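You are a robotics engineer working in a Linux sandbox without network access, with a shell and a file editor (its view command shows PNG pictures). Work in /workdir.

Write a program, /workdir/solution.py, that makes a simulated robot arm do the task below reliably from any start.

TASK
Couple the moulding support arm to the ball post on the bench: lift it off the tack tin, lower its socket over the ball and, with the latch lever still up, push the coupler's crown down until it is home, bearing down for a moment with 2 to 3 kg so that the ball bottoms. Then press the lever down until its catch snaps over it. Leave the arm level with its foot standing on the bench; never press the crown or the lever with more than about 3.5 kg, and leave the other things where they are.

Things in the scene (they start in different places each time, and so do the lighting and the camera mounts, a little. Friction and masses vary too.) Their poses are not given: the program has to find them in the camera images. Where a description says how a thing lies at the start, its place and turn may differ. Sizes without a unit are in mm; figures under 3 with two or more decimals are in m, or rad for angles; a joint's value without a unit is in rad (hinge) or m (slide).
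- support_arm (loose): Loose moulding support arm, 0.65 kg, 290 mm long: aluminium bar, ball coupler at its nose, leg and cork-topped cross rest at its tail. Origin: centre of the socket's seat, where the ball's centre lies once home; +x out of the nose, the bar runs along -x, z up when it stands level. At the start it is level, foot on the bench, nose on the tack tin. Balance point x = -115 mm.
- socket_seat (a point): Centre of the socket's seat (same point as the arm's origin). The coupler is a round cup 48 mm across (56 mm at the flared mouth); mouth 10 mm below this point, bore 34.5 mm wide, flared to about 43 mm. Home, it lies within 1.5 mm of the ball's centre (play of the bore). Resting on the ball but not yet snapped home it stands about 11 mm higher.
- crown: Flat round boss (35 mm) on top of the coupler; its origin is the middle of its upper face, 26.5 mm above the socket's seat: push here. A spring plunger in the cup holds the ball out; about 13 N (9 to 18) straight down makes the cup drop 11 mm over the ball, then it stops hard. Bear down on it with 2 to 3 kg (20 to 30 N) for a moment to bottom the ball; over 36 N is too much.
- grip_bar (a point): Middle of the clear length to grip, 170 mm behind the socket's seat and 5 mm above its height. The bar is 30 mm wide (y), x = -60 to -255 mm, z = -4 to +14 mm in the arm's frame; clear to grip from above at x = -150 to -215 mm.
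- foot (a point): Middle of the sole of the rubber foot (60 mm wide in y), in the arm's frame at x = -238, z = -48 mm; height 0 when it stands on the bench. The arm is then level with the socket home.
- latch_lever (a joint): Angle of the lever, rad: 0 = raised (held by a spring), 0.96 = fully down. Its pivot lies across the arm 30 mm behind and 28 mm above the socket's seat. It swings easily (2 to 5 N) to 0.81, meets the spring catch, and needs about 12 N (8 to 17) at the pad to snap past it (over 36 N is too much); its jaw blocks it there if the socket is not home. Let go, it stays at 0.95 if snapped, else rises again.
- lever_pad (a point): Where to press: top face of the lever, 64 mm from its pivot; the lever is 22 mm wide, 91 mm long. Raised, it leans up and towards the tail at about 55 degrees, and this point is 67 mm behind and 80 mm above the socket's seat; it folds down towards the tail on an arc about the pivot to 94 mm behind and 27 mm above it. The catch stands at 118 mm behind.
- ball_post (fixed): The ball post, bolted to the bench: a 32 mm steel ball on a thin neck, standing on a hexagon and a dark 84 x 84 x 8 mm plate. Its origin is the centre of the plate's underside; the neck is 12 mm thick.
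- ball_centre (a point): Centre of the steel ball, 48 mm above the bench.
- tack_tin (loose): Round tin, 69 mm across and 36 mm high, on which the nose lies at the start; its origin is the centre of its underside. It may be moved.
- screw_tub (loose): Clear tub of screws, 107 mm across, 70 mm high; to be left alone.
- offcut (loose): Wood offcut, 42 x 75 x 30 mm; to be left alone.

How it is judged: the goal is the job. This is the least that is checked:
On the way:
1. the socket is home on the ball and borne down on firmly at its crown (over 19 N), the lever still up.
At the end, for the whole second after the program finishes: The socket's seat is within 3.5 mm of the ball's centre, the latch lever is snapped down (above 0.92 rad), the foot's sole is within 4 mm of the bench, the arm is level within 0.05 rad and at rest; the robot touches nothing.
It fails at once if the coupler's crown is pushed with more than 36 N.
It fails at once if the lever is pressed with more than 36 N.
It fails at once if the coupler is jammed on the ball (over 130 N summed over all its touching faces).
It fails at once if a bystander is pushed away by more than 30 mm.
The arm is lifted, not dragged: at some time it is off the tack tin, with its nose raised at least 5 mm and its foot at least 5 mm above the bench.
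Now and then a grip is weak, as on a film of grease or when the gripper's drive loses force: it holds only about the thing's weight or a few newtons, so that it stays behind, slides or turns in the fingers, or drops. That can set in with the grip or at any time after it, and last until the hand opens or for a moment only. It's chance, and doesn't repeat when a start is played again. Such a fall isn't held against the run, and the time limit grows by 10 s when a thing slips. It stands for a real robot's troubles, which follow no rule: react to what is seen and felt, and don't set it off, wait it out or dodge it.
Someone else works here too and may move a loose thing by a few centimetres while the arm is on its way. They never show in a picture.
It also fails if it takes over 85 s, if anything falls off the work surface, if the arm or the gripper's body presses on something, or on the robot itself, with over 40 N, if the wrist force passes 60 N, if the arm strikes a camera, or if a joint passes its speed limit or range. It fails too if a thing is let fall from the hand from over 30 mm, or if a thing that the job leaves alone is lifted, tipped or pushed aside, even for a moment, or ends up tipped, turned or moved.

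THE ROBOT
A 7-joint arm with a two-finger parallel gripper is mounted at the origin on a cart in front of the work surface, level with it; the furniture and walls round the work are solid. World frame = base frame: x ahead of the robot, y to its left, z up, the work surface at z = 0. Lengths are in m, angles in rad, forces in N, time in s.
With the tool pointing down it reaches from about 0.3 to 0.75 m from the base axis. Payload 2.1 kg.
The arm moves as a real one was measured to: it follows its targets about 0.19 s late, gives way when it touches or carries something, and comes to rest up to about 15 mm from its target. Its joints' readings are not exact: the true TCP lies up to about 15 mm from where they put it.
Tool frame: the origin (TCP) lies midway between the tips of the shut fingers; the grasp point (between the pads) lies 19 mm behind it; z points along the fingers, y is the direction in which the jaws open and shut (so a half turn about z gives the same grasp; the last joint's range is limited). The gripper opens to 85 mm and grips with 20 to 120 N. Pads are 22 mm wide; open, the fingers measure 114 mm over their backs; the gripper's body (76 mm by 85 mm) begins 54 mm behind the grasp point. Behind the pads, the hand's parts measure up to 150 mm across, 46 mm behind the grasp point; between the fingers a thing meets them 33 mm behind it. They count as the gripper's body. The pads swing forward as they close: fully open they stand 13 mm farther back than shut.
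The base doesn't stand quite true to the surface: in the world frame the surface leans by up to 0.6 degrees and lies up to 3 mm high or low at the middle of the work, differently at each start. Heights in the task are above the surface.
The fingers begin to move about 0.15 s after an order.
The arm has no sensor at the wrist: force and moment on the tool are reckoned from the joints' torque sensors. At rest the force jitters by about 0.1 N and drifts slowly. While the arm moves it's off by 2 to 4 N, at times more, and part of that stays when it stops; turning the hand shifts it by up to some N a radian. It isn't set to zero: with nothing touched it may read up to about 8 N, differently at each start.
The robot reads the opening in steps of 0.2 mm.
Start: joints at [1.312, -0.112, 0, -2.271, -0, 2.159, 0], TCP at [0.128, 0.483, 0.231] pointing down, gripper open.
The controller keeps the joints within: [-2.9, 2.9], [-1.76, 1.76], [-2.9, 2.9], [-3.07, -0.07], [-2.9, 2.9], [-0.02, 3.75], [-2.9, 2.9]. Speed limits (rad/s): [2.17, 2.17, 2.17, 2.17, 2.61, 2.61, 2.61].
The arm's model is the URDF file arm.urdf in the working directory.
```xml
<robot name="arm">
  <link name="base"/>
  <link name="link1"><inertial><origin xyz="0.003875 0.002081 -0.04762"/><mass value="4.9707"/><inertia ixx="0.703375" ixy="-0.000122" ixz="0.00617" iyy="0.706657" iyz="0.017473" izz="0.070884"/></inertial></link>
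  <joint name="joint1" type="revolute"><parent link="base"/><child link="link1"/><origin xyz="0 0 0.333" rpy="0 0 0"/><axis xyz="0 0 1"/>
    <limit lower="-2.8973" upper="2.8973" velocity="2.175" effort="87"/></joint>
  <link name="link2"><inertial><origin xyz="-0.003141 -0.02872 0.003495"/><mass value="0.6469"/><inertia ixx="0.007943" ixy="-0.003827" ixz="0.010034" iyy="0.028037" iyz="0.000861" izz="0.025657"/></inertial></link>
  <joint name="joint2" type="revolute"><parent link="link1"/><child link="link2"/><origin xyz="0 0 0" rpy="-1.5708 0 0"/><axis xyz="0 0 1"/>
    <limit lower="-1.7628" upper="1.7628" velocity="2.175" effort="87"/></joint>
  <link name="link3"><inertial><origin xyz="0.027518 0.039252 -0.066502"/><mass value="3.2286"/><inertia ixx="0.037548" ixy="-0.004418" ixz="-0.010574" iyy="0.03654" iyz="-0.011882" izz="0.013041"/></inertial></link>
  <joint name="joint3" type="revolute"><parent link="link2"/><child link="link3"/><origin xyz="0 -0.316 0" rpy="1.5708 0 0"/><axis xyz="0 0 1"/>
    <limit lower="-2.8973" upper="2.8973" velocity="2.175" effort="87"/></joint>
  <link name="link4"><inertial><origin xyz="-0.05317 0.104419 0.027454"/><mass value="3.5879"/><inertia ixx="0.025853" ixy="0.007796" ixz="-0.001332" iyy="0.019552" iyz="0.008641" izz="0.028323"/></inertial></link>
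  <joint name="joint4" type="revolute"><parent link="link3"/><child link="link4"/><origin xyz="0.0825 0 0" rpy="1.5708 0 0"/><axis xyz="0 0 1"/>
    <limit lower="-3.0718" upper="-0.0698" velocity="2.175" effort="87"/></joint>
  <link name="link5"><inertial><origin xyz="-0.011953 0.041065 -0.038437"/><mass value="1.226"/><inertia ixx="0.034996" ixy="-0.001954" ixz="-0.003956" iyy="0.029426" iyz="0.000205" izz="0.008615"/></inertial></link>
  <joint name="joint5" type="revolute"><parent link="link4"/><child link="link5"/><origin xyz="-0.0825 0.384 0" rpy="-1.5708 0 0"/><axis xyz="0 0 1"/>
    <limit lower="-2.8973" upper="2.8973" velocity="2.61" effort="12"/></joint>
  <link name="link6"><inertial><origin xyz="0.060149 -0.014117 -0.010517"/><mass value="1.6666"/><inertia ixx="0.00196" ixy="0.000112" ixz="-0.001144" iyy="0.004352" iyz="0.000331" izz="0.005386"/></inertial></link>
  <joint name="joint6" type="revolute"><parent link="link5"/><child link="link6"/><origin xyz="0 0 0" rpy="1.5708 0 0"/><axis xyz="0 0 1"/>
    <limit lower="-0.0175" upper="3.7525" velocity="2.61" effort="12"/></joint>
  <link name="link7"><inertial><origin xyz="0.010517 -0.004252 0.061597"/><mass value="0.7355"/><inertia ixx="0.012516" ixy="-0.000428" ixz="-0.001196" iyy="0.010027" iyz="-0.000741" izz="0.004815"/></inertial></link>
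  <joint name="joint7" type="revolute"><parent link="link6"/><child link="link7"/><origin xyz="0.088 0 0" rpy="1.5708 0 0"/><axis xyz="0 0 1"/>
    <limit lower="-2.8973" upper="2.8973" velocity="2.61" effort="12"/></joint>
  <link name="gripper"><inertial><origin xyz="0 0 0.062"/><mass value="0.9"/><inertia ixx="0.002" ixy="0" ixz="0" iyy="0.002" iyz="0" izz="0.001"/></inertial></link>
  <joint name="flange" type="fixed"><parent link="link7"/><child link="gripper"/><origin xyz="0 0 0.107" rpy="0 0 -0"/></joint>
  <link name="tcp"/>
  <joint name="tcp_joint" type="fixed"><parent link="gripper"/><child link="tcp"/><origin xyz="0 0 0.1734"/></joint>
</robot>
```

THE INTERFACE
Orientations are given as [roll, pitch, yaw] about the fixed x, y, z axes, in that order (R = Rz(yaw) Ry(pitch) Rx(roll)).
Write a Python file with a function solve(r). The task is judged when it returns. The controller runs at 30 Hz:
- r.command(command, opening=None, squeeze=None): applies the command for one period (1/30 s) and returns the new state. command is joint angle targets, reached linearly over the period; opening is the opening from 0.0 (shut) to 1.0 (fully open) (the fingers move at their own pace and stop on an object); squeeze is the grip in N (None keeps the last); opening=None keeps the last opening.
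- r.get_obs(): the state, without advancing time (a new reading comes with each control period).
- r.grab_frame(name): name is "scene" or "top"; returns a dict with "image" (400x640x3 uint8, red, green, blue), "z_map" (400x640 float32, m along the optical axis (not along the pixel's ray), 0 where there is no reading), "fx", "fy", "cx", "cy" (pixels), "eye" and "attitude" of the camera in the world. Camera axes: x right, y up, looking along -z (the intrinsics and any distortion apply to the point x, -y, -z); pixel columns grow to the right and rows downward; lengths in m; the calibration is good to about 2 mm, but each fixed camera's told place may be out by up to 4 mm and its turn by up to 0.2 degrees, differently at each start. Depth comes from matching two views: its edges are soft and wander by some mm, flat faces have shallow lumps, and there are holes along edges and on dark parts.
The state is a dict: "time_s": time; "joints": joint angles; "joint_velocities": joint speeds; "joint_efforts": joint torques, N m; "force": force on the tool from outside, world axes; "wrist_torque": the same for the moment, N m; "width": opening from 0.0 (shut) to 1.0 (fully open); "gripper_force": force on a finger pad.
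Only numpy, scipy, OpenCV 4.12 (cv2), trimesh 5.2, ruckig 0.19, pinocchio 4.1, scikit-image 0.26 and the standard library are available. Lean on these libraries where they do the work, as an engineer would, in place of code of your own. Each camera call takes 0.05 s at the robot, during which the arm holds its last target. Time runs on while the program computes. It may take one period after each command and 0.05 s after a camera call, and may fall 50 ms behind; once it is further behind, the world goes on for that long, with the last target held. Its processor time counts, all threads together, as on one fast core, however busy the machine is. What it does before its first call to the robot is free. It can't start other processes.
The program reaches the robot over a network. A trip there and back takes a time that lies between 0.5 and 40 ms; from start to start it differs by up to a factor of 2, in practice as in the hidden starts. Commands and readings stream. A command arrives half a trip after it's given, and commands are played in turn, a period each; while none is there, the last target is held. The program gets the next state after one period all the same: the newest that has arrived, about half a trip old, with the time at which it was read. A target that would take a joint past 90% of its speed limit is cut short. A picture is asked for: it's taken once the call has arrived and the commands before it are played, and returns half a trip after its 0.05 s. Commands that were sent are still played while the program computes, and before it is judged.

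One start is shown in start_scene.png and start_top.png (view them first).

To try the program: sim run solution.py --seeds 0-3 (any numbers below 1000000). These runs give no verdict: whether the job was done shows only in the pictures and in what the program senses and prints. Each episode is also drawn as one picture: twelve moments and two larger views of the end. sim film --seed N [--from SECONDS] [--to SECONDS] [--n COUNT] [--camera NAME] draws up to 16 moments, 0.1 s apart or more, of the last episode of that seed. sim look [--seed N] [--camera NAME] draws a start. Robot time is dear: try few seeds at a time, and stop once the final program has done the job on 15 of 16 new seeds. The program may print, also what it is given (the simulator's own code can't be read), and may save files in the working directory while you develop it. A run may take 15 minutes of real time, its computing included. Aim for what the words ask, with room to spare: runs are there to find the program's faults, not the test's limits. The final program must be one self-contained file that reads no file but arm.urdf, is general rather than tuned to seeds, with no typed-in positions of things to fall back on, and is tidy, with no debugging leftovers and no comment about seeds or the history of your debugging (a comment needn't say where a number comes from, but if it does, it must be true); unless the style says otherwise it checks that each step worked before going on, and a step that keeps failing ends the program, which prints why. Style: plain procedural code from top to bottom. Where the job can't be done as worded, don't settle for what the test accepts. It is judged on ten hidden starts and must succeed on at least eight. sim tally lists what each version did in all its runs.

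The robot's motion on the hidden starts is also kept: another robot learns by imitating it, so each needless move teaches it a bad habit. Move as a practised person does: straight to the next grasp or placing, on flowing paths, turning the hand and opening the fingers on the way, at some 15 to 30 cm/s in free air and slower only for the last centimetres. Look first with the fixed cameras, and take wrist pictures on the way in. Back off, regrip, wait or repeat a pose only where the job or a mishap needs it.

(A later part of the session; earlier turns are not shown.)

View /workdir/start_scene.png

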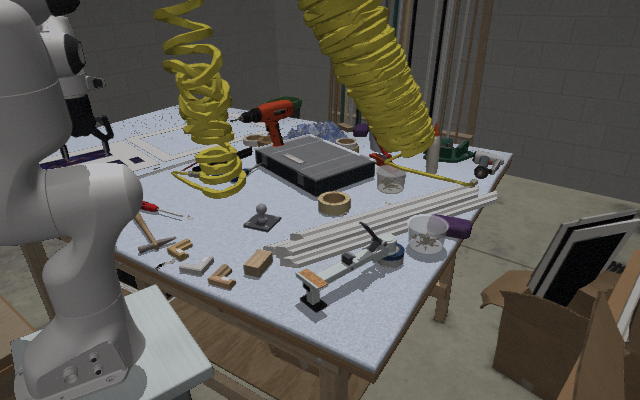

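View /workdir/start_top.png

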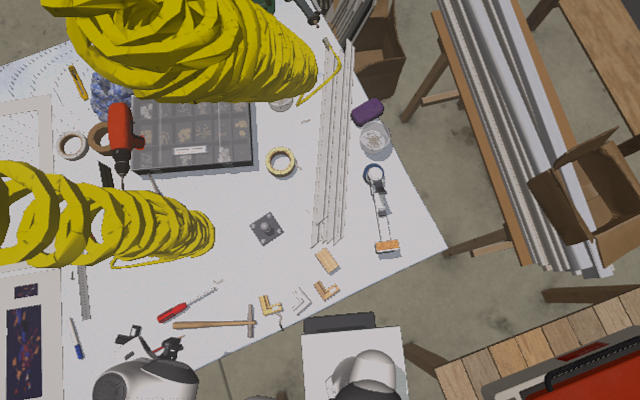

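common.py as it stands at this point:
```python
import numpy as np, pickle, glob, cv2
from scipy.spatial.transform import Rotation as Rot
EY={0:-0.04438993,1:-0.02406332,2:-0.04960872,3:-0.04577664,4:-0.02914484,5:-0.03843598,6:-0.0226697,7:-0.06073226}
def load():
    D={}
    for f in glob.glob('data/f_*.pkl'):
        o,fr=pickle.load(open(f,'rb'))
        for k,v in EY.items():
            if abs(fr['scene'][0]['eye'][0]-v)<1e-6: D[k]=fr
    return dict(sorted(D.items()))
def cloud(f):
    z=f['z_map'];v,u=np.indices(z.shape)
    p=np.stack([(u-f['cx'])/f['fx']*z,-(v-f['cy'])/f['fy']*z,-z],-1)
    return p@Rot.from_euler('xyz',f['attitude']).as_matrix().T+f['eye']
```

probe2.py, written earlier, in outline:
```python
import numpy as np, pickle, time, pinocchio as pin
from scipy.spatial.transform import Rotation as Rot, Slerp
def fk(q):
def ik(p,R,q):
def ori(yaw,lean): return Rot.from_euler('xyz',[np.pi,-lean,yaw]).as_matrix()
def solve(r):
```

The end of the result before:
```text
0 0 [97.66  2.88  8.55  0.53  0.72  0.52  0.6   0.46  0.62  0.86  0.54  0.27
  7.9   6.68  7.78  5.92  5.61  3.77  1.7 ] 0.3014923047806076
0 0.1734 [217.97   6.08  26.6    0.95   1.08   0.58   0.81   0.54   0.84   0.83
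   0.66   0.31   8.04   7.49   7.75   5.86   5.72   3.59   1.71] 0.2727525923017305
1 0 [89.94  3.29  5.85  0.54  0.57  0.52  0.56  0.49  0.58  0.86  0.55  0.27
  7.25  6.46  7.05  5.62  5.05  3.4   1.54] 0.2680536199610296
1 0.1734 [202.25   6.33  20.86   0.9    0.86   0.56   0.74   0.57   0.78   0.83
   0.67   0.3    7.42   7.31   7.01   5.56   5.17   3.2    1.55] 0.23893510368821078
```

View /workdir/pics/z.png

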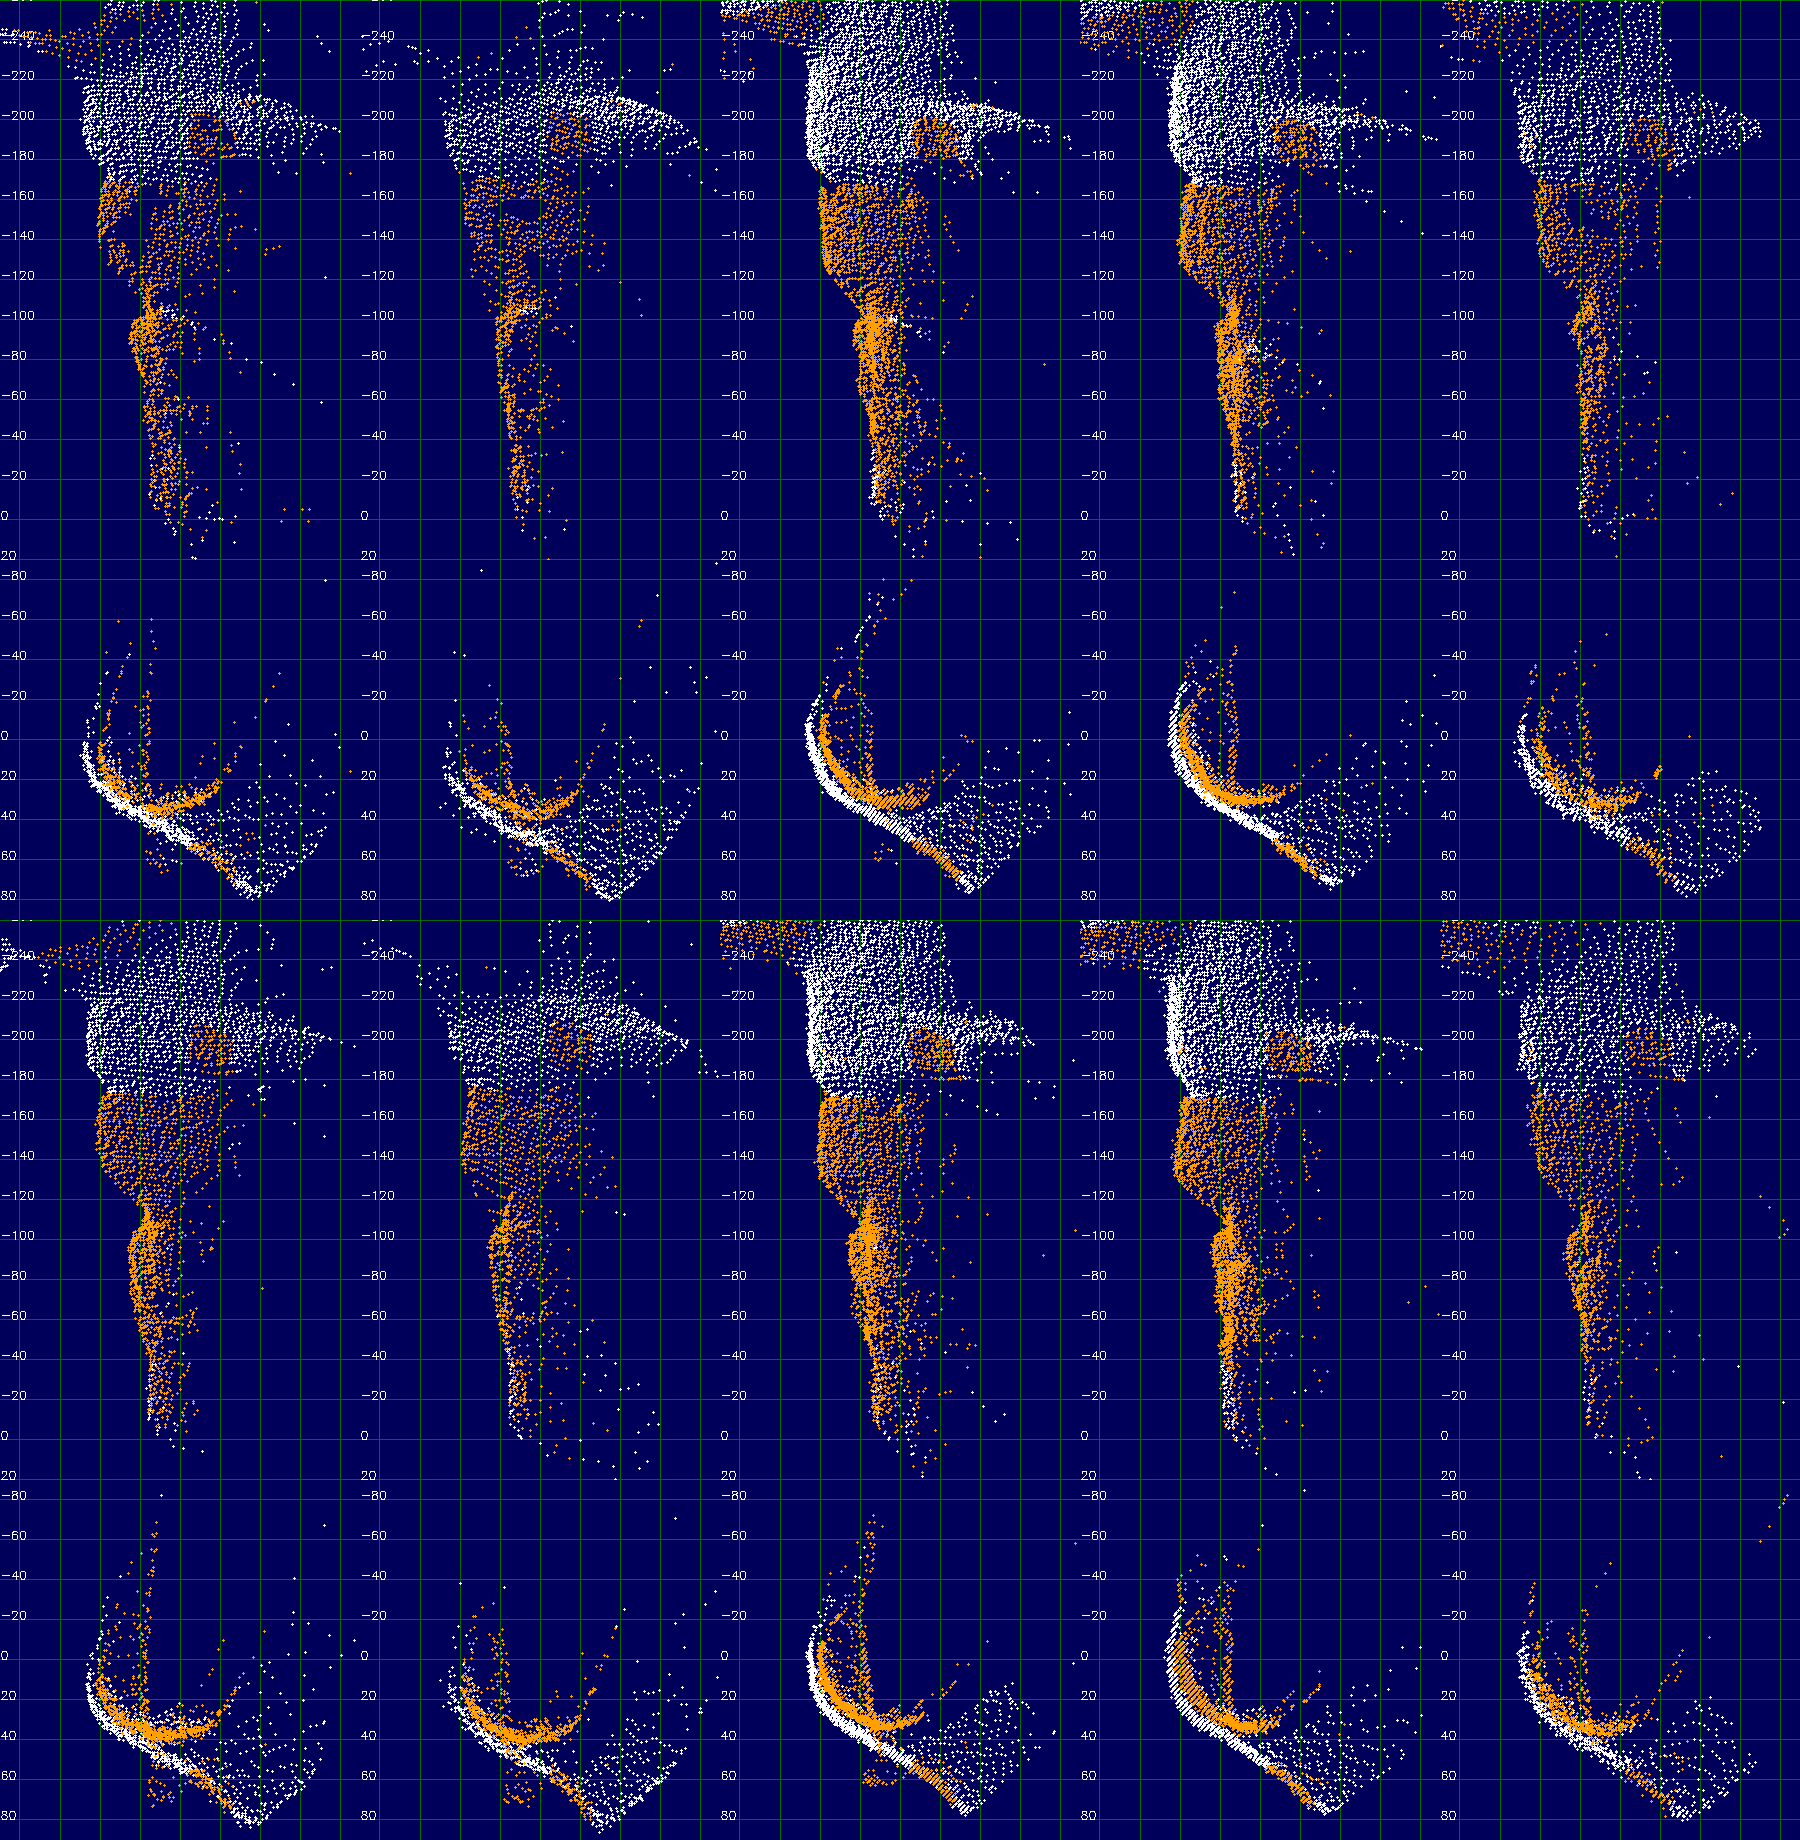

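```bash
cd /workdir; cat > v7.py <<'E'
from common import *
import probe2, pinocchio as pin
from scipy.optimize import least_squares
np.set_printoptions(suppress=True,linewidth=160,precision=3)
log,sh=pickle.load(open(sorted(glob.glob('data/m_*'))[0],'rb'))
M,Dt,F=probe2.M,probe2.Dt,probe2.F
t=np.array([o['time_s'] for _,o in log]);Q=np.array([o['joints'] for _,o in log]);C=np.array([c for c,_ in log])
Js=[];Ms=[]
for q in Q:
    J=pin.computeFrameJacobian(M,Dt,q,F,pin.LOCAL_WORLD_ALIGNED).copy();p,R=probe2.fk(q)
    J[:3]+=np.cross(J[3:].T,-.1734*R[:,2]).T;Js.append(J);Ms.append(pin.crba(M,Dt,q).copy())
Kq=np.diag([40,30,50,25,35,25,10.]);Dq=np.diag([4,6,5,5,3,2,1.])
def sim(x):
    q=Q[0].copy();v=np.zeros(7);out=[q.copy()];n=4;h=1/30/n
    for i in range(1,len(Q)):
        J=Js[i];A=J[:3].T@J[:3];B=J[3:].T@J[3:]
        K=Kq+x[0]*100*A+x[1]*B;D=Dq*x[12]+x[2]*10*A+x[3]*B;Mm=Ms[i]+np.eye(7)*x[11]
        for k in range(n):
            s=i-1+(k+1)/n-x[13];a=int(np.clip(np.floor(s),0,len(Q)-2));c=C[a]+(C[a+1]-C[a])*(s-a)
            v0=v
            for _ in range(3):
                v=np.linalg.solve(Mm+h*D+h*np.diag(x[4:11]/np.sqrt(v*v+.003**2)),Mm@v0+h*K@(c-q))
            q=q+h*v
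        out.append(q.copy())
    return (np.array(out)-Q).ravel()
s=least_squares(sim,[4,15,3.7,2,.6,.8,.6,.9,.9,.7,.3,.1,1,.5],max_nfev=12,diff_step=1e-3)
print(s.x,s.fun.std())
E
OMP_NUM_THREADS=1 python v7.py
```

```text
[ 4.763 16.533  4.68   2.22   0.963  1.008  0.475  0.863  0.96   0.768  0.413  0.063  1.261  2.03 ] 0.0032150430649393693
```

```bash
cd /workdir; cat > p_head.py <<'E'
"""Couple the moulding support arm to the ball post and latch it.

Places are kept in the bench frame: x and y as the scene camera sees them, z above the bench.
A hand pose is [x, y, z, roll, pitch, yaw, joint 3], with roll and pitch 0 for pointing down.
A pose of the support arm is a 4 x 4 matrix.
"""
from types import SimpleNamespace

import cv2
import numpy as np
import pinocchio as pin
from scipy import ndimage
from scipy.spatial import cKDTree
from scipy.spatial.transform import Rotation

# The support arm, in its own frame.
BALL_HEIGHT = 0.048
GRIP = np.array([-0.168, 0.0, 0.005])
BALANCE = np.array([-0.115, 0.0, 0.005])
CROWN = np.array([0.0, 0.0, 0.0265])
FOOT = np.array([-0.238, 0.0, -0.048])
PIVOT = np.array([-0.030, 0.0, 0.028])
LEVER_RAISED = 0.96       # slope of the raised lever
LEVER_AT_CATCH = 0.15     # slope at which it meets the catch
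PLUNGER_TRAVEL = 0.011
BAR_WIDTH = 0.030
WEIGHT = 6.4
BOXES = np.array([                       # lower and upper corners
    [[-255, -15, -4], [-60, 15, 14]],    # bar
    [[-255, -37, 14], [-224, 37, 23]],   # cross rest
    [[-249, -12, -44], [-227, 12, -4]],  # leg
    [[-256, -30, -48], [-220, 30, -42]],  # foot
    [[-143, -10, 14], [-122, 10, 34]],   # catch
    [[-66, -19, -7], [-10, 19, 15]],     # coupler's shank
    [[-40, -17, 15], [-20, 17, 32]],     # lever's hinge
]) / 1000
CYLINDERS = np.array([[24, -10, 22], [17.5, 20, 26.5]]) / 1000  # cup, crown: radius, bottom, top

# The height map covers what the robot can reach on the bench.
MAP_CORNER = np.array([0.15, -0.50])
MAP_SHAPE = (175, 275)
CELL = 0.004

E
cat > p_see.py <<'E'

class JobFailed(Exception):
    """A step went wrong and trying again did not help."""


# ---------------------------------------------------------------- geometry

def frame(position, angles=(0, 0, 0)):
    pose = np.eye(4)
    pose[:3, :3] = pin.rpy.rpyToMatrix(*map(float, angles))
    pose[:3, 3] = position
    return pose


def angles_of(pose):
    return pin.rpy.matrixToRpy(pose[:3, :3].copy())


def to_world(pose, points):
    return points @ pose[:3, :3].T + pose[:3, 3]


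def to_local(pose, points):
    return (points - pose[:3, 3]) @ pose[:3, :3]


def wrap(angle):
    return (angle + np.pi) % (2 * np.pi) - np.pi


def corner_distance(*excess):
    """Signed distance to a solid, given how far the points lie outside it along each axis."""
    outside = np.sqrt(sum(np.maximum(e, 0) ** 2 for e in excess))
    return outside + np.minimum(np.maximum.reduce(excess), 0)


def box_distance(points, low, high):
    return corner_distance(*(np.abs(points - (low + high) / 2) - (high - low) / 2).T)


def cylinder_distance(points, radius, bottom, top):
    return corner_distance(np.hypot(points[:, 0], points[:, 1]) - radius,
                           np.abs(points[:, 2] - (bottom + top) / 2) - (top - bottom) / 2)


def arm_distance(points):
    """Signed distance to the support arm, its lever left out."""
    return np.minimum.reduce([box_distance(points, *box) for box in BOXES]
                             + [cylinder_distance(points, *c) for c in CYLINDERS])


def post_distance(points):
    """Signed distance to the ball and the round middle of its plate, about the ball's centre."""
    return np.minimum(np.linalg.norm(points, axis=1) - 0.016,
                      cylinder_distance(points, 0.042, -0.060, -0.040))


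def tabulate(distance, low, high, step=0.002):
    """Sample a solid's distance, its gradient and its surface once, for quick fitting."""
    axes = [np.arange(a, b, step) for a, b in zip(low, high)]
    grid = np.stack(np.meshgrid(*axes, indexing="ij"), axis=-1)
    value = distance(grid.reshape(-1, 3)).reshape(grid.shape[:3])
    slope = np.stack(np.gradient(value, step), axis=-1)
    skin = np.abs(value - 1e-5) < step / 2
    return SimpleNamespace(low=np.array(low), step=step, value=value, slope=slope,
                           surface=grid[skin][::11])


def lookup(shape, points):
    """Distance and its gradient at the points; far away where they lie outside the table."""
    index = np.rint((points - shape.low) / shape.step).astype(int)
    inside = np.clip(index, 0, np.array(shape.value.shape) - 1)
    slope = shape.slope[tuple(inside.T)]
    rest = points - shape.low - inside * shape.step
    value = shape.value[tuple(inside.T)] + np.einsum("ij,ij->i", slope, rest)
    return np.where((index == inside).all(axis=1), value, 1.0), slope


def fit_shape(shape, points, pose, gates, turning=True):
    """Robust Gauss-Newton fit of a solid to points, with a narrowing outlier gate."""
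    pose = pose.copy()
    points = points[lookup(shape, to_local(pose, points))[0] < gates[0] + 0.015]
    middle = shape.surface.mean(axis=0)
    damping = np.diag([1.0] * 3 + ([0.02, 0.005, 0.005] if turning else [1e9] * 3))
    for gate in np.repeat(gates, 5):
        local = to_local(pose, points)
        value, slope = lookup(shape, local)
        weight = np.maximum(1 - (value / gate) ** 2, 0) ** 2
        rows = np.hstack([slope, np.cross(local - middle, slope)])
        step = np.linalg.solve(rows.T * weight @ rows + damping, rows.T @ (weight * value))
        change = np.eye(4)
        change[:3, :3] = pin.exp3(step[3:])
        change[:3, 3] = step[:3] + middle - change[:3, :3] @ middle
        pose = pose @ change
    return pose


ARM = tabulate(arm_distance, (-0.30, -0.08, -0.08), (0.07, 0.08, 0.08))
POST = tabulate(post_distance, (-0.04, -0.04, -0.05), (0.04, 0.04, 0.04), step=0.001)


# ---------------------------------------------------------------- cameras

def on_map(points):
    offset = points[..., :2] - MAP_CORNER
    return ((offset[..., 0] > 0) & (offset[..., 0] < MAP_SHAPE[0] * CELL)
            & (offset[..., 1] > 0) & (offset[..., 1] < MAP_SHAPE[1] * CELL))


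def cells(points):
    index = np.floor((points[..., :2] - MAP_CORNER) / CELL).astype(int)
    return tuple(np.clip(index[..., k], 0, MAP_SHAPE[k] - 1) for k in (0, 1))


def make_camera(picture):
    """A camera's rays, and the map from its points into the bench frame, levelled on the bench."""
    rows, columns = np.indices(picture["z_map"].shape).reshape(2, -1)
    turn = Rotation.from_euler("xyz", picture["attitude"]).as_matrix()
    rays = np.stack([(columns - picture["cx"]) / picture["fx"],
                     (picture["cy"] - rows) / picture["fy"], -np.ones(rows.size)], axis=1)
    points = (rays * picture["z_map"].reshape(-1, 1)) @ turn.T + picture["eye"]
    points = points[on_map(points) & (np.abs(points[:, 2]) < 0.025)]
    design = np.column_stack([points[:, :2], np.ones(len(points))])
    plane = np.array([0, 0, np.median(points[:, 2])])
    for gate in (0.012, 0.007, 0.005, 0.005):
        flat = np.abs(points[:, 2] - design @ plane) < gate
        plane = np.linalg.lstsq(design[flat], points[flat, 2], rcond=None)[0]
    level = np.array([[1, 0, 0], [0, 1, 0], [-plane[0], -plane[1], 1]])
    axes = level @ turn
    return SimpleNamespace(rays=(rays @ axes.T).astype(np.float32), axes=axes,
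                           eye=level @ picture["eye"] - [0, 0, plane[2]])


def make_view(camera, picture):
    """The points of a picture that lie over the map, with their brightness."""
    depth = picture["z_map"].reshape(-1, 1)
    points = camera.rays * depth + camera.eye.astype(np.float32)
    keep = np.flatnonzero(on_map(points) & (depth[:, 0] > 0))
    grey = cv2.cvtColor(picture["image"], cv2.COLOR_RGB2GRAY).ravel()
    return SimpleNamespace(camera=camera, picture=picture, points=points[keep], grey=grey[keep])


def depth_beyond(view, points):
    """How far behind each point the camera sees a surface (nan where it has no reading)."""
    picture = view.picture
    x, y, z = np.linalg.solve(view.camera.axes, (points - view.camera.eye).T)
    pixel = [picture["cy"] + picture["fy"] * y / z, picture["cx"] - picture["fx"] * x / z]
    depth = ndimage.map_coordinates(picture["z_map"], pixel, order=0)
    return np.where(depth > 0, depth + z, np.nan)


def height_map(view):
    """Mean height of the low things in each cell; nan where the camera sees none."""
    points = view.points[(view.points[:, 2] < 0.17) & (view.points[:, 2] > -0.03)]
    total, count = np.zeros(MAP_SHAPE), np.zeros(MAP_SHAPE)
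    np.add.at(total, cells(points), points[:, 2])
    np.add.at(count, cells(points), 1)
    total, count = (cv2.GaussianBlur(a, (3, 3), 0) for a in (total, count))
    return np.where(count > 0.3, total / np.maximum(count, 0.3), np.nan)


def fit_ball(view, guess):
    near = view.points[np.linalg.norm(view.points - guess, axis=1) < 0.07]
    return fit_shape(POST, near, frame(guess), (0.015, 0.008, 0.006), turning=False)[:3, 3]


def find_ball(top, heights):
    """Match the post's outline against the height map, then fit the ball to the points."""
    radius = np.hypot(*np.mgrid[-11:12, -11:12]) * CELL
    outline = cv2.GaussianBlur(np.where(radius < 0.016, 0.060, 0.008), (5, 5), 0)
    misfit = cv2.matchTemplate(np.nan_to_num(heights, nan=0.03).astype(np.float32),
                               outline.astype(np.float32), cv2.TM_SQDIFF)
    if np.sqrt(misfit.min() / outline.size) > 0.008:
        raise JobFailed("the ball post is not in sight")
    best = np.array(np.unravel_index(misfit.argmin(), misfit.shape))
    return fit_ball(top, np.append(MAP_CORNER + (best + 11.5) * CELL, BALL_HEIGHT))


def agreement(views, pose):
    """Share of the support arm's unhidden surface that the depth pictures confirm."""
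    gaps = np.concatenate([depth_beyond(v, to_world(pose, ARM.surface)) for v in views])
    confirmed = np.sum(np.abs(gaps) < 0.008)
    return confirmed / (confirmed + np.sum(gaps > 0.025) + 0.04 * len(gaps))


def raised_points(views, hand=None):
    """Points that stand clear of the bench and are not on the hand."""
    points = np.vstack([v.points[(v.points[:, 2] > 0.010) & (v.points[:, 2] < 0.26)] for v in views])
    if hand is None:
        return points
    x, y, z = to_local(hand, points).T
    return points[(z > 0.008) | (np.abs(x) > 0.024 + 0.3 * np.maximum(-z - 0.04, 0)) | (np.abs(y) > 0.085)]


def search_arm(views, points, rolls):
    """Try the support arm along each long cluster of the points; return the best pose and its agreement."""
    occupied = np.zeros(MAP_SHAPE, np.uint8)
    np.add.at(occupied, cells(points), 1)
    labels, _ = ndimage.label(ndimage.binary_dilation(cv2.blur(occupied * 9.0, (3, 3)) > 5), np.ones((3, 3)))
    label = labels[cells(points)]
    best, best_score = None, 0.0
    for number in np.flatnonzero(np.bincount(label, minlength=1)[1:] > 200) + 1:
        cluster = points[label == number]
        middle = cluster.mean(axis=0)
        axis = np.linalg.eigh(np.cov(cluster.T))[1][:, -1]
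        low, high = np.percentile((cluster - middle) @ axis, [1, 99])
        if not 0.15 < high - low < 0.40:
            continue
        nearby = raised_points(views)
        nearby = nearby[np.linalg.norm(nearby - middle, axis=1) < 0.22]
        for nose, reach in ((axis, high), (-axis, -low)):
            for roll in rolls:
                pose = frame(middle + nose * (reach - 0.02), (roll, -np.arcsin(nose[2]), np.arctan2(nose[1], nose[0])))
                pose[:3, 3] -= 0.012 * pose[:3, 2]
                pose = fit_shape(ARM, cluster[::3], pose, (0.035, 0.02, 0.012))
                pose = fit_shape(ARM, nearby, pose, (0.008, 0.006))
                score = agreement(views, pose)
                if score > best_score:
                    best, best_score = pose, score
    return best, best_score


def hand_error(scene, hand):
    """Where the scene camera sees the gripper, less where it is believed to be; None if unclear.

    The gripper's black round body gives the place across the tool's axis, and the line
    between it and the white wrist gives the place along it.
    """
    near = np.flatnonzero(np.abs(scene.points[:, 2] - to_world(hand, np.array([0, 0, -FLANGE]))[2]) < 0.09)
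    local, grey = to_local(hand, scene.points[near]), scene.grey[near]
    shift = np.zeros(3)
    for gate in (0.025, 0.015, 0.008, 0.005, 0.005):
        across, along = local[:, :2] - shift[:2], local[:, 2] + FLANGE - shift[2]
        radius = np.linalg.norm(across, axis=1)
        body = (grey < 45) & (np.abs(along - 0.022) < 0.016) & (np.abs(radius - BODY_RADIUS) < gate)
        seam = (np.abs(along) < gate + 0.005) & (np.abs(radius - BODY_RADIUS) < gate + 0.003)
        if body.sum() < 30 or seam.sum() < 30:
            return None
        shift[:2] += np.linalg.lstsq(across[body] / radius[body, None], radius[body] - BODY_RADIUS, rcond=None)[0]
        shift[2] += np.quantile(along[seam], np.mean(grey[seam] >= 45))
    return hand[:3, :3] @ shift

E
cat > t1.py <<'E'
import time
from common import *
FLANGE=.1734;BODY_RADIUS=.0375
exec(open('p_head.py').read()+open('p_see.py').read())
np.set_printoptions(suppress=True,linewidth=160,precision=1)
D=load()
for k in D:
  for i in(0,1):
    t=time.process_time()
    cams={n:make_camera(D[k][n][i]) for n in D[k]};V={n:make_view(cams[n],D[k][n][i]) for n in cams}
    t1=time.process_time()
    H=height_map(V['top']);b=find_ball(V['top'],H);bs=fit_ball(V['scene'],b)
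    t2=time.process_time()
    vs=list(V.values());p=raised_points([V['top']]);A,s=search_arm(vs,p[p[:,2]>.052],[0])
    t3=time.process_time()
    At=fit_shape(ARM,raised_points([V['top']]),A,(.012,.008,.006));As=fit_shape(ARM,raised_points([V['scene']]),A,(.012,.008,.006))
    t4=time.process_time()
    print(k,'ball',b*1e3,'s-t',(bs-b)*1e3,'arm',At[:3,3]*1e3,'s-t',(As-At)[:3,3]*1e3,angles_of(At)*1e3,angles_of(As)*1e3,round(s,2),np.diff([t,t1,t2,t3,t4])*1e3)
import probe2
for fn in sorted(glob.glob('data/m_*')):
  log,sh=pickle.load(open(fn,'rb'));cam=make_camera(sh[0][1]['scene'])
  for o,fr in sh[1:]:
    p,R=probe2.fk(o['joints']);T=np.eye(4);T[:3,:3]=R;T[:3,3]=p
    print(p*1e3,hand_error(make_view(cam,fr['scene']),T)*1e3)
E
OMP_NUM_THREADS=1 python t1.py
```

```text
0 ball [606.1 383.   50.2] s-t [ 1.4 -1.6 -2.1] arm [778.8 309.9  50.9] s-t [-1.1 -5.4  1.4] [  -49.5    20.7 -1612.7] [    7.8     1.2 -1618.1] 0.73 [109.2  42.1 125.   29.3]
0 ball [607.5 378.3  49.6] s-t [4.  1.  0.5] arm [ 642.  -159.5   48.1] s-t [-2.1 -3.4  0.1] [  29.5   -0.2 -396.4] [  -6.9   -4.8 -427.6] 0.72 [108.   36.  131.9  26.8]
1 ball [ 527.9 -103.1   48.1] s-t [4.4 0.4 1.2] arm [626.7 282.1  47.4] s-t [ 3.8 -5.2 -0.6] [ 74.3   2.8 335.5] [ -7.5  -0.9 301.8] 0.69 [101.7  38.8 120.8  22.4]
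1 ball [ 527.6 -100.1   47.5] s-t [ 4.8 -2.7  1.1] arm [781.1 561.9  56.3] s-t [ 0.2  6.2 -4.4] [   2.7  -17.6 1586.4] [  48.9   11.  1539.2] 0.72 [ 85.8  29.9 106.5  26.4]
2 ball [585.1 345.5  48.2] s-t [-0.9  4.5 -1.1] arm [784.3 306.7  53.2] s-t [-0.8  0.6 -1.8] [   14.9    -5.1 -1537. ] [  -22.6     7.5 -1532.6] 0.73 [ 83.8  29.4 118.6  27.8]
2 ball [581.2 347.   49.2] s-t [-1.2  2.6 -2. ] arm [788.1 318.6  49.4] s-t [ -3.6 -10.9   4.1] [   24.2    17.8 -1527. ] [   22.8     1.6 -1501.8] 0.73 [ 85.4  29.1 112.6  26.7]
3 ball [ 539. -126.   48.] s-t [-5.1  3.4  0.2] arm [787.5 557.5  53.6] s-t [-3.9 -4.  -0.4] [  21.2   -0.9 1529.1] [  69.4    4.6 1542. ] 0.72 [ 91.1  30.6 109.6  31.2]
3 ball [ 539.3 -124.3   47.6] s-t [-6.3  2.6  1.1] arm [782.3 561.1  52.2] s-t [-3.5 -4.4  0.8] [  50.1    7.4 1567.7] [  13.     0.2 1548.9] 0.72 [86.8 26.6 89.7 22.2]
4 ball [630.4 327.1  47.9] s-t [0.9 0.5 0.3] arm [ 650.4 -111.6   45.8] s-t [ 1.1 -1.2  2.9] [-26.6   4.5  22.1] [-18.2  -8.9  -5.8] 0.74 [80.1 27.  96.2 20.1]
4 ball [630.  328.9  47.9] s-t [-0.8 -1.4 -1.2] arm [780.2 322.   51.1] s-t [  3.1 -14.9   3.2] [   10.1     9.8 -1591.9] [   11.1    -5.5 -1568.5] 0.72 [ 79.1  26.4 129.3  37.1]
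5 ball [ 594.4 -168.    47.8] s-t [-3.2 -0.9  0.3] arm [781.  558.9  57.3] s-t [-3.5  1.7 -2. ] [  39.4  -23.1 1567.9] [  28.7  -10.9 1552.8] 0.7 [ 98.3  36.5 122.2  29.2]
5 ball [ 598.1 -171.9   48.2] s-t [-5.6  1.9 -0.6] arm [597.6 304.6  47. ] s-t [-3.2 -2.3 -3.4] [  -8.1    8.6 -271.3] [  13.5   19.5 -256.3] 0.72 [ 94.2  36.5 121.8  24.9]
6 ball [543.9 205.2  49.2] s-t [ 0.5  6.7 -0.9] arm [781.8 309.1  51.1] s-t [-1.1 -8.5 -2. ] [   22.2    17.1 -1517.9] [    1.4    34.3 -1514.5] 0.75 [ 94.5  35.3 128.2  31.4]
6 ball [548.6 205.6  48.4] s-t [-4.   7.   0.2] arm [783.3 308.8  52.9] s-t [-3.  -6.4 -4.5] [  -13.6     0.3 -1573.1] [  -50.7    21.3 -1583.7] 0.74 [ 98.5  33.1 123.7  30.4]
7 ball [ 533.5 -193.4   49. ] s-t [-3.6  4.1 -0.1] arm [568.  244.   47.8] s-t [-5.1  4.  -1. ] [ -74.4    1.2 -399.7] [ -29.6   -1.4 -393.2] 0.71 [ 94.   39.4 120.7  24.7]
7 ball [ 537.1 -190.    48.9] s-t [-8.3  0.  -0.5] arm [567.8 245.2  47.5] s-t [-3.8  3.4 -0.3] [ -24.9   -0.9 -399.2] [ -10.9   -5.1 -395.1] 0.69 [ 95.   36.1 121.2  25. ]
[359.7 247.7 204.5] [-5.7  3.4 -6.1]
[429.  276.4 172.2] [-2.4  1.8 -5.3]
[ 398.6 -127.1  172. ] [-3.   5.7 -4.1]
[ 452.8 -128.3  169.6] [-1.   5.9 -4.5]
[ 562.2 -127.5  180.3] [-1.   6.5 -4.5]
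[560.6 249.5 181.1] [-4.2  5.1 -4.9]
[359.7 247.7 204.5] [-4.7 -0.4 -9.4]
[429.  276.4 172.2] [  2.9  -1.5 -37.1]
[ 398.7 -127.1  172. ] [ -1.3   3.4 -13.8]
[ 452.8 -128.3  169.6] [-3.1  4.6 -6.6]
[ 562.2 -127.5  180.3] [-2.5  4.  -6.7]
[560.6 249.5 181.2] [-6.3  2.4 -9.4]
```

```bash
cd /workdir; python - <<'E'
s=open('p_see.py').read()
s=s.replace('''    skin = np.abs(value - 1e-5) < step / 2
    return SimpleNamespace(low=np.array(low), step=step, value=value, slope=slope,
                           surface=grid[skin][::11])''','''    surface, halo = (grid[np.abs(value - level) < step / 2] for level in (1e-5, 0.018))
    return SimpleNamespace(low=np.array(low), step=step, value=value, slope=slope,
                           surface=surface[::11], halo=halo[halo[:, 2] > 0][::11])''')
s=s.replace('''    """Share of the support arm's unhidden surface that the depth pictures confirm."""
    gaps = np.concatenate([depth_beyond(v, to_world(pose, ARM.surface)) for v in views])
    confirmed = np.sum(np.abs(gaps) < 0.008)
    return confirmed / (confirmed + np.sum(gaps > 0.025) + 0.04 * len(gaps))''','''    """From 0 to 1: how well the pictures show the support arm's surface here, with air around it."""
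    surface, halo = (np.concatenate([depth_beyond(v, to_world(pose, samples)) for v in views])
                     for samples in (ARM.surface, ARM.halo))
    confirmed = np.sum(np.abs(surface) < 0.008)
    denied = np.sum(surface > 0.025) + 2 * np.sum(np.abs(halo) < 0.004)
    return confirmed / (confirmed + denied + 0.02 * len(surface))''')
open('p_see.py','w').write(s)
E
cat > t1.py <<'E'
import time
from common import *
FLANGE=.1734;BODY_RADIUS=.0375
exec(open('p_head.py').read()+open('p_see.py').read())
np.set_printoptions(suppress=True,linewidth=160,precision=1)
D=load();SD=[]
for k in D:
  R=[]
  cams={n:make_camera(D[k][n][0]) for n in D[k]}
  for i in(0,1,2):
    V={n:make_view(cams[n],D[k][n][i]) for n in cams}
    H=height_map(V['top']);b=find_ball(V['top'],H);bs=fit_ball(V['scene'],b)
    vs=list(V.values());p=raised_points([V['top']]);A,s=search_arm(vs,p[p[:,2]>.052],[0])
    At=fit_shape(ARM,raised_points([V['top']]),A,(.012,.008,.006));As=fit_shape(ARM,raised_points([V['scene']]),A,(.012,.008,.006))
    R.append(np.r_[b,bs,At[:3,3],As[:3,3],angles_of(At),angles_of(As)]*1e3)
  R=np.array(R);m=R.mean(0);SD.append(R.var(0,ddof=1))
  print(k,m[:3],m[3:6]-m[:3],m[6:9],m[9:12]-m[6:9],m[12:],round(s,2),[round(agreement(vs,A@frame(d,a)),2) for d,a in(([.01,0,0],[0,0,0]),([.03,0,0],[0,0,0]),([0,.01,0],[0,0,0]),([-.23,0,0],[0,0,3.14]))], round(agreement(vs,frame([.78,.31,.051],[0,0,-1.57])),2))
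print(np.sqrt(np.mean(SD,0)).reshape(-1,3))
E
OMP_NUM_THREADS=1 python t1.py
```

```text
0 [607.2 381.2  49.6] [ 1.2 -1.6 -0.6] [ 643.8 -159.8   47.7] [-3.8 -3.2 -0.4] [  26.1   -0.4 -396.7   -2.4    2.6 -426.8] 0.73 [np.float64(0.63), np.float64(0.45), np.float64(0.56), np.float64(0.45)] 0.52
1 [ 528.9 -102.1   48.3] [ 3.9 -0.9  0.6] [626.6 281.7  46.8] [ 3.7 -4.6 -0.6] [ 43.7   3.  320.4   3.1   3.7 307.1] 0.69 [np.float64(0.58), np.float64(0.41), np.float64(0.55), np.float64(0.42)] 0.53
2 [582.8 347.4  48.8] [-2.   2.3 -1.3] [ 629.7 -109.8   47.8] [-5.2  0.1  0. ] [-18.9  -3.2   6.4 -10.1  -0.4 -18.3] 0.73 [np.float64(0.71), np.float64(0.5), np.float64(0.52), np.float64(0.48)] 0.55
3 [ 538.8 -125.7   47.6] [-5.3  3.5  0.5] [720.1 476.1  50.4] [-2.2 -1.6 -1.2] [  19.3    6.2 1044.7   -1.5    6.4 1028.8] 0.49 [np.float64(0.49), np.float64(0.5), np.float64(0.49), np.float64(0.47)] 0.51
4 [629.2 328.6  48. ] [ 0.6 -0.7 -0.4] [ 650.8 -111.8   46. ] [ 0.8 -0.8  2.4] [-26.5   2.9  14.7  -8.9  -6.3  -4.5] 0.78 [np.float64(0.67), np.float64(0.45), np.float64(0.54), np.float64(0.45)] 0.47
5 [ 595.9 -168.7   48.8] [-4.  -0.5 -0.8] [597.8 304.2  47.7] [-3.4 -2.7 -4.4] [ -16.9    5.2 -272.8  -15.7   20.6 -261. ] 0.7 [np.float64(0.63), np.float64(0.44), np.float64(0.55), np.float64(0.45)] 0.52
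6 [545.8 206.3  48.7] [-1.3  6.1 -0.3] [ 631.6 -207.7   53.1] [-1.6  0.  -5.6] [-18.3 -29.5 -38.9  14.9  -0.6 -39.8] 0.77 [np.float64(0.69), np.float64(0.49), np.float64(0.55), np.float64(0.48)] 0.48
7 [ 535.3 -192.4   48.6] [-5.9  2.5  0.1] [567.6 244.9  47.7] [-4.1  2.9 -0.7] [ -39.4   -0.4 -395.8  -26.1   -4.  -398.1] 0.72 [np.float64(0.64), np.float64(0.48), np.float64(0.5), np.float64(0.5)] 0.5
[[  1.8   2.    0.7]
 [  1.6   0.8   0.6]
 [ 37.4  52.1   4.9]
 [ 37.5  51.9   1.9]
 [ 42.7  20.6 323.1]
 [ 20.3   6.1 326. ]]
```

```bash
cd /workdir; python - <<'E'
s=open('p_see.py').read()
a=s.index('    surface, halo = (grid');b=s.index('def lookup')
s=s[:a]+'''    return SimpleNamespace(low=np.array(low), step=step, value=value, slope=slope, core=grid[value < -0.007][::9])


'''+s[b:]
s=s.replace('shape.surface.mean','shape.core.mean').replace('its gradient and its surface once','its gradient and its core once')
a=s.index('def agreement');b=s.index('def raised_points')
s=s[:a]+'''def agreement(views, points, pose):
    """From 0 to 1: the cameras see a surface just in front of the arm's core, and nothing beside it."""
    gaps = np.concatenate([depth_beyond(v, to_world(pose, ARM.core)) for v in views])
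    confirmed = np.sum((gaps < 0.003) & (gaps > -0.045))
    solid = confirmed / (confirmed + 2 * np.sum(gaps > 0.010) + 0.04 * len(gaps))
    local = to_local(pose, points)
    distance = np.abs(lookup(ARM, local[local[:, 2] > 0])[0])
    return solid * np.sum(distance < 0.006) / (np.sum(distance < 0.030) + 1)


'''+s[b:]
s=s.replace('agreement(views, pose)','agreement(views, nearby, pose)')
open('p_see.py','w').write(s)
s=open('t1.py').read().replace('agreement(vs,','agreement(vs,raised_points(vs),').replace('[round(agreement','[100*round(agreement').replace('[0,0,3.14]))]','[0,0,3.14]))]+np.zeros(1)')
s=s.replace("    At=","    if s<.6: print('low',k,i,s,A[:3,3])\n    At=")
open('t1.py','w').write(s)
E
OMP_NUM_THREADS=1 python t1.py
```

```text
0 [607.2 381.2  49.6] [ 1.2 -1.6 -0.6] [ 643.8 -159.7   47.7] [-3.8 -3.2 -0.4] [  25.4   -0.3 -396.6   -2.4    2.6 -426.8] 0.88 [78. 32. 57. 65.] 0.36
1 [ 528.9 -102.1   48.3] [ 3.9 -0.9  0.6] [626.7 281.7  46.9] [ 3.7 -4.6 -0.6] [ 43.4   2.9 320.3   3.1   3.7 307.1] 0.86 [71. 33. 69. 61.] 0.37
2 [582.8 347.4  48.8] [-2.   2.3 -1.3] [ 629.7 -109.9   47.8] [-5.2  0.1  0. ] [-21.7  -3.2   6.3 -10.1  -0.4 -18.3] 0.86 [79. 38. 51. 65.] 0.4
low 3 1 0.45989105756373355 [0.4 0.3 0. ]
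low 3 2 0.4546064993635165 [0.4 0.3 0. ]
3 [ 538.8 -125.7   47.6] [-5.3  3.5  0.5] [442.6 312.3  44.7] [-7.   2.7 -5. ] [ -46.4   94.  2060.6  115.7   77.1 2018.9] 0.45 [40. 21. 43. 20.] 0.37
4 [629.2 328.6  48. ] [ 0.6 -0.7 -0.4] [ 650.8 -111.8   46. ] [ 0.8 -0.8  2.4] [-26.5   2.9  14.7  -8.9  -6.4  -4.5] 0.87 [77. 35. 56. 64.] 0.36
5 [ 595.9 -168.7   48.8] [-4.  -0.5 -0.8] [597.8 304.2  47.7] [-3.4 -2.7 -4.4] [ -15.8    5.2 -273.   -15.    20.7 -261. ] 0.81 [72. 29. 61. 60.] 0.37
low 6 0 0.5418793484929634 [ 0.4 -0.2  0. ]
6 [545.8 206.3  48.7] [-1.3  6.1 -0.3] [ 553.4 -202.4   44.3] [-3.2  0.8  0.9] [ -18.    50.1 1016.5  -19.9   48.5  978.4] 0.84 [74. 38. 55. 61.] 0.36
7 [ 535.3 -192.4   48.6] [-5.9  2.5  0.1] [567.6 244.9  47.7] [-4.1  2.9 -0.7] [ -39.4   -0.4 -395.8  -26.1   -4.  -398.1] 0.85 [76. 34. 52. 63.] 0.36
[[  1.8   2.    0.7]
 [  1.6   0.8   0.6]
 [ 67.7   3.1   1. ]
 [ 69.1   4.9   1.8]
 [ 37.7  38.8 899.5]
 [ 57.5  33.9 886.2]]
```

```bash
cd /workdir; python - <<'E'
s=open('p_see.py').read()
s=s.replace("labels, _ = ndimage.label(ndimage.binary_dilation(cv2.blur(occupied * 9.0, (3, 3)) > 5), np.ones((3, 3)))","labels, _ = ndimage.label(ndimage.binary_dilation(cv2.blur(occupied * 9.0, (3, 3)) > 5, iterations=3))")
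a=s.index('        for nose, reach in');b=s.index('    return best, best_score')
s=s[:a]+'''        for nose, front, back in ((axis, high, low), (-axis, -low, -high)):
            seats = [front - 0.020] if high - low > 0.26 else [front - 0.020, back + 0.252]
            for seat, roll in product(seats, rolls):
                pose = frame(middle + nose * seat, (roll, -np.arcsin(nose[2]), np.arctan2(nose[1], nose[0])))
                pose[:3, 3] -= 0.015 * pose[:3, 2]
                pose = fit_shape(ARM, nearby[::3], pose, (0.025, 0.015))
                pose = fit_shape(ARM, nearby, pose, (0.010, 0.006))
                score = agreement(views, nearby, pose)
                if score > best_score:
                    best, best_score = pose, score
'''+s[b:]
open('p_see.py','w').write(s)
s=open('p_head.py').read().replace('from types','from itertools import product\nfrom types')
open('p_head.py','w').write(s)
E
OMP_NUM_THREADS=1 python t1.py
```

```text
0 [607.2 381.2  49.6] [ 1.2 -1.6 -0.6] [ 643.9 -159.8   47.7] [-3.9 -3.2 -0.4] [  25.9   -0.3 -396.2   -2.4    2.6 -426.8] 0.88 [78. 32. 58. 65.] 0.36
1 [ 528.9 -102.1   48.3] [ 3.9 -0.9  0.6] [626.6 281.7  46.8] [ 3.7 -4.6 -0.6] [ 48.6   3.2 320.3   3.1   3.7 307.1] 0.85 [71. 33. 69. 61.] 0.37
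2 [582.8 347.4  48.8] [-2.   2.3 -1.3] [ 629.7 -109.9   47.8] [-5.2  0.1  0. ] [-23.3  -3.1   6.2 -10.1  -0.4 -18.3] 0.86 [79. 41. 52. 65.] 0.4
3 [ 538.8 -125.7   47.6] [-5.3  3.5  0.5] [598.1 305.5  45.7] [-2.7 -0.5 -1.6] [-62.3   8.6 -17.5 -38.4  15.3 -33.5] 0.83 [76. 34. 51. 62.] 0.37
4 [629.2 328.6  48. ] [ 0.6 -0.7 -0.4] [ 650.8 -111.8   46. ] [ 0.8 -0.8  2.4] [-26.4   2.9  14.8  -8.9  -6.4  -4.5] 0.87 [77. 35. 56. 64.] 0.36
5 [ 595.9 -168.7   48.8] [-4.  -0.5 -0.8] [598.  304.2  47.6] [-3.6 -2.7 -4.4] [   0.5    6.2 -273.   -15.7   20.6 -261. ] 0.81 [72. 29. 61. 59.] 0.37
6 [545.8 206.3  48.7] [-1.3  6.1 -0.3] [ 632.2 -206.3   45.3] [-2.1 -1.4  2. ] [ -8.6   7.9 -27.7  15.8  -0.1 -40. ] 0.84 [74. 38. 55. 61.] 0.36
7 [ 535.3 -192.4   48.6] [-5.9  2.5  0.1] [567.6 245.   47.7] [-4.   2.8 -0.7] [ -38.2   -0.3 -395.8  -26.2   -4.  -398.1] 0.85 [76. 33. 51. 63.] 0.36
[[ 1.8  2.   0.7]
 [ 1.6  0.8  0.6]
 [ 0.8  0.8  0.6]
 [ 0.3  0.6  0.6]
 [40.2  4.3  8.8]
 [17.5  4.9  4.5]]
```

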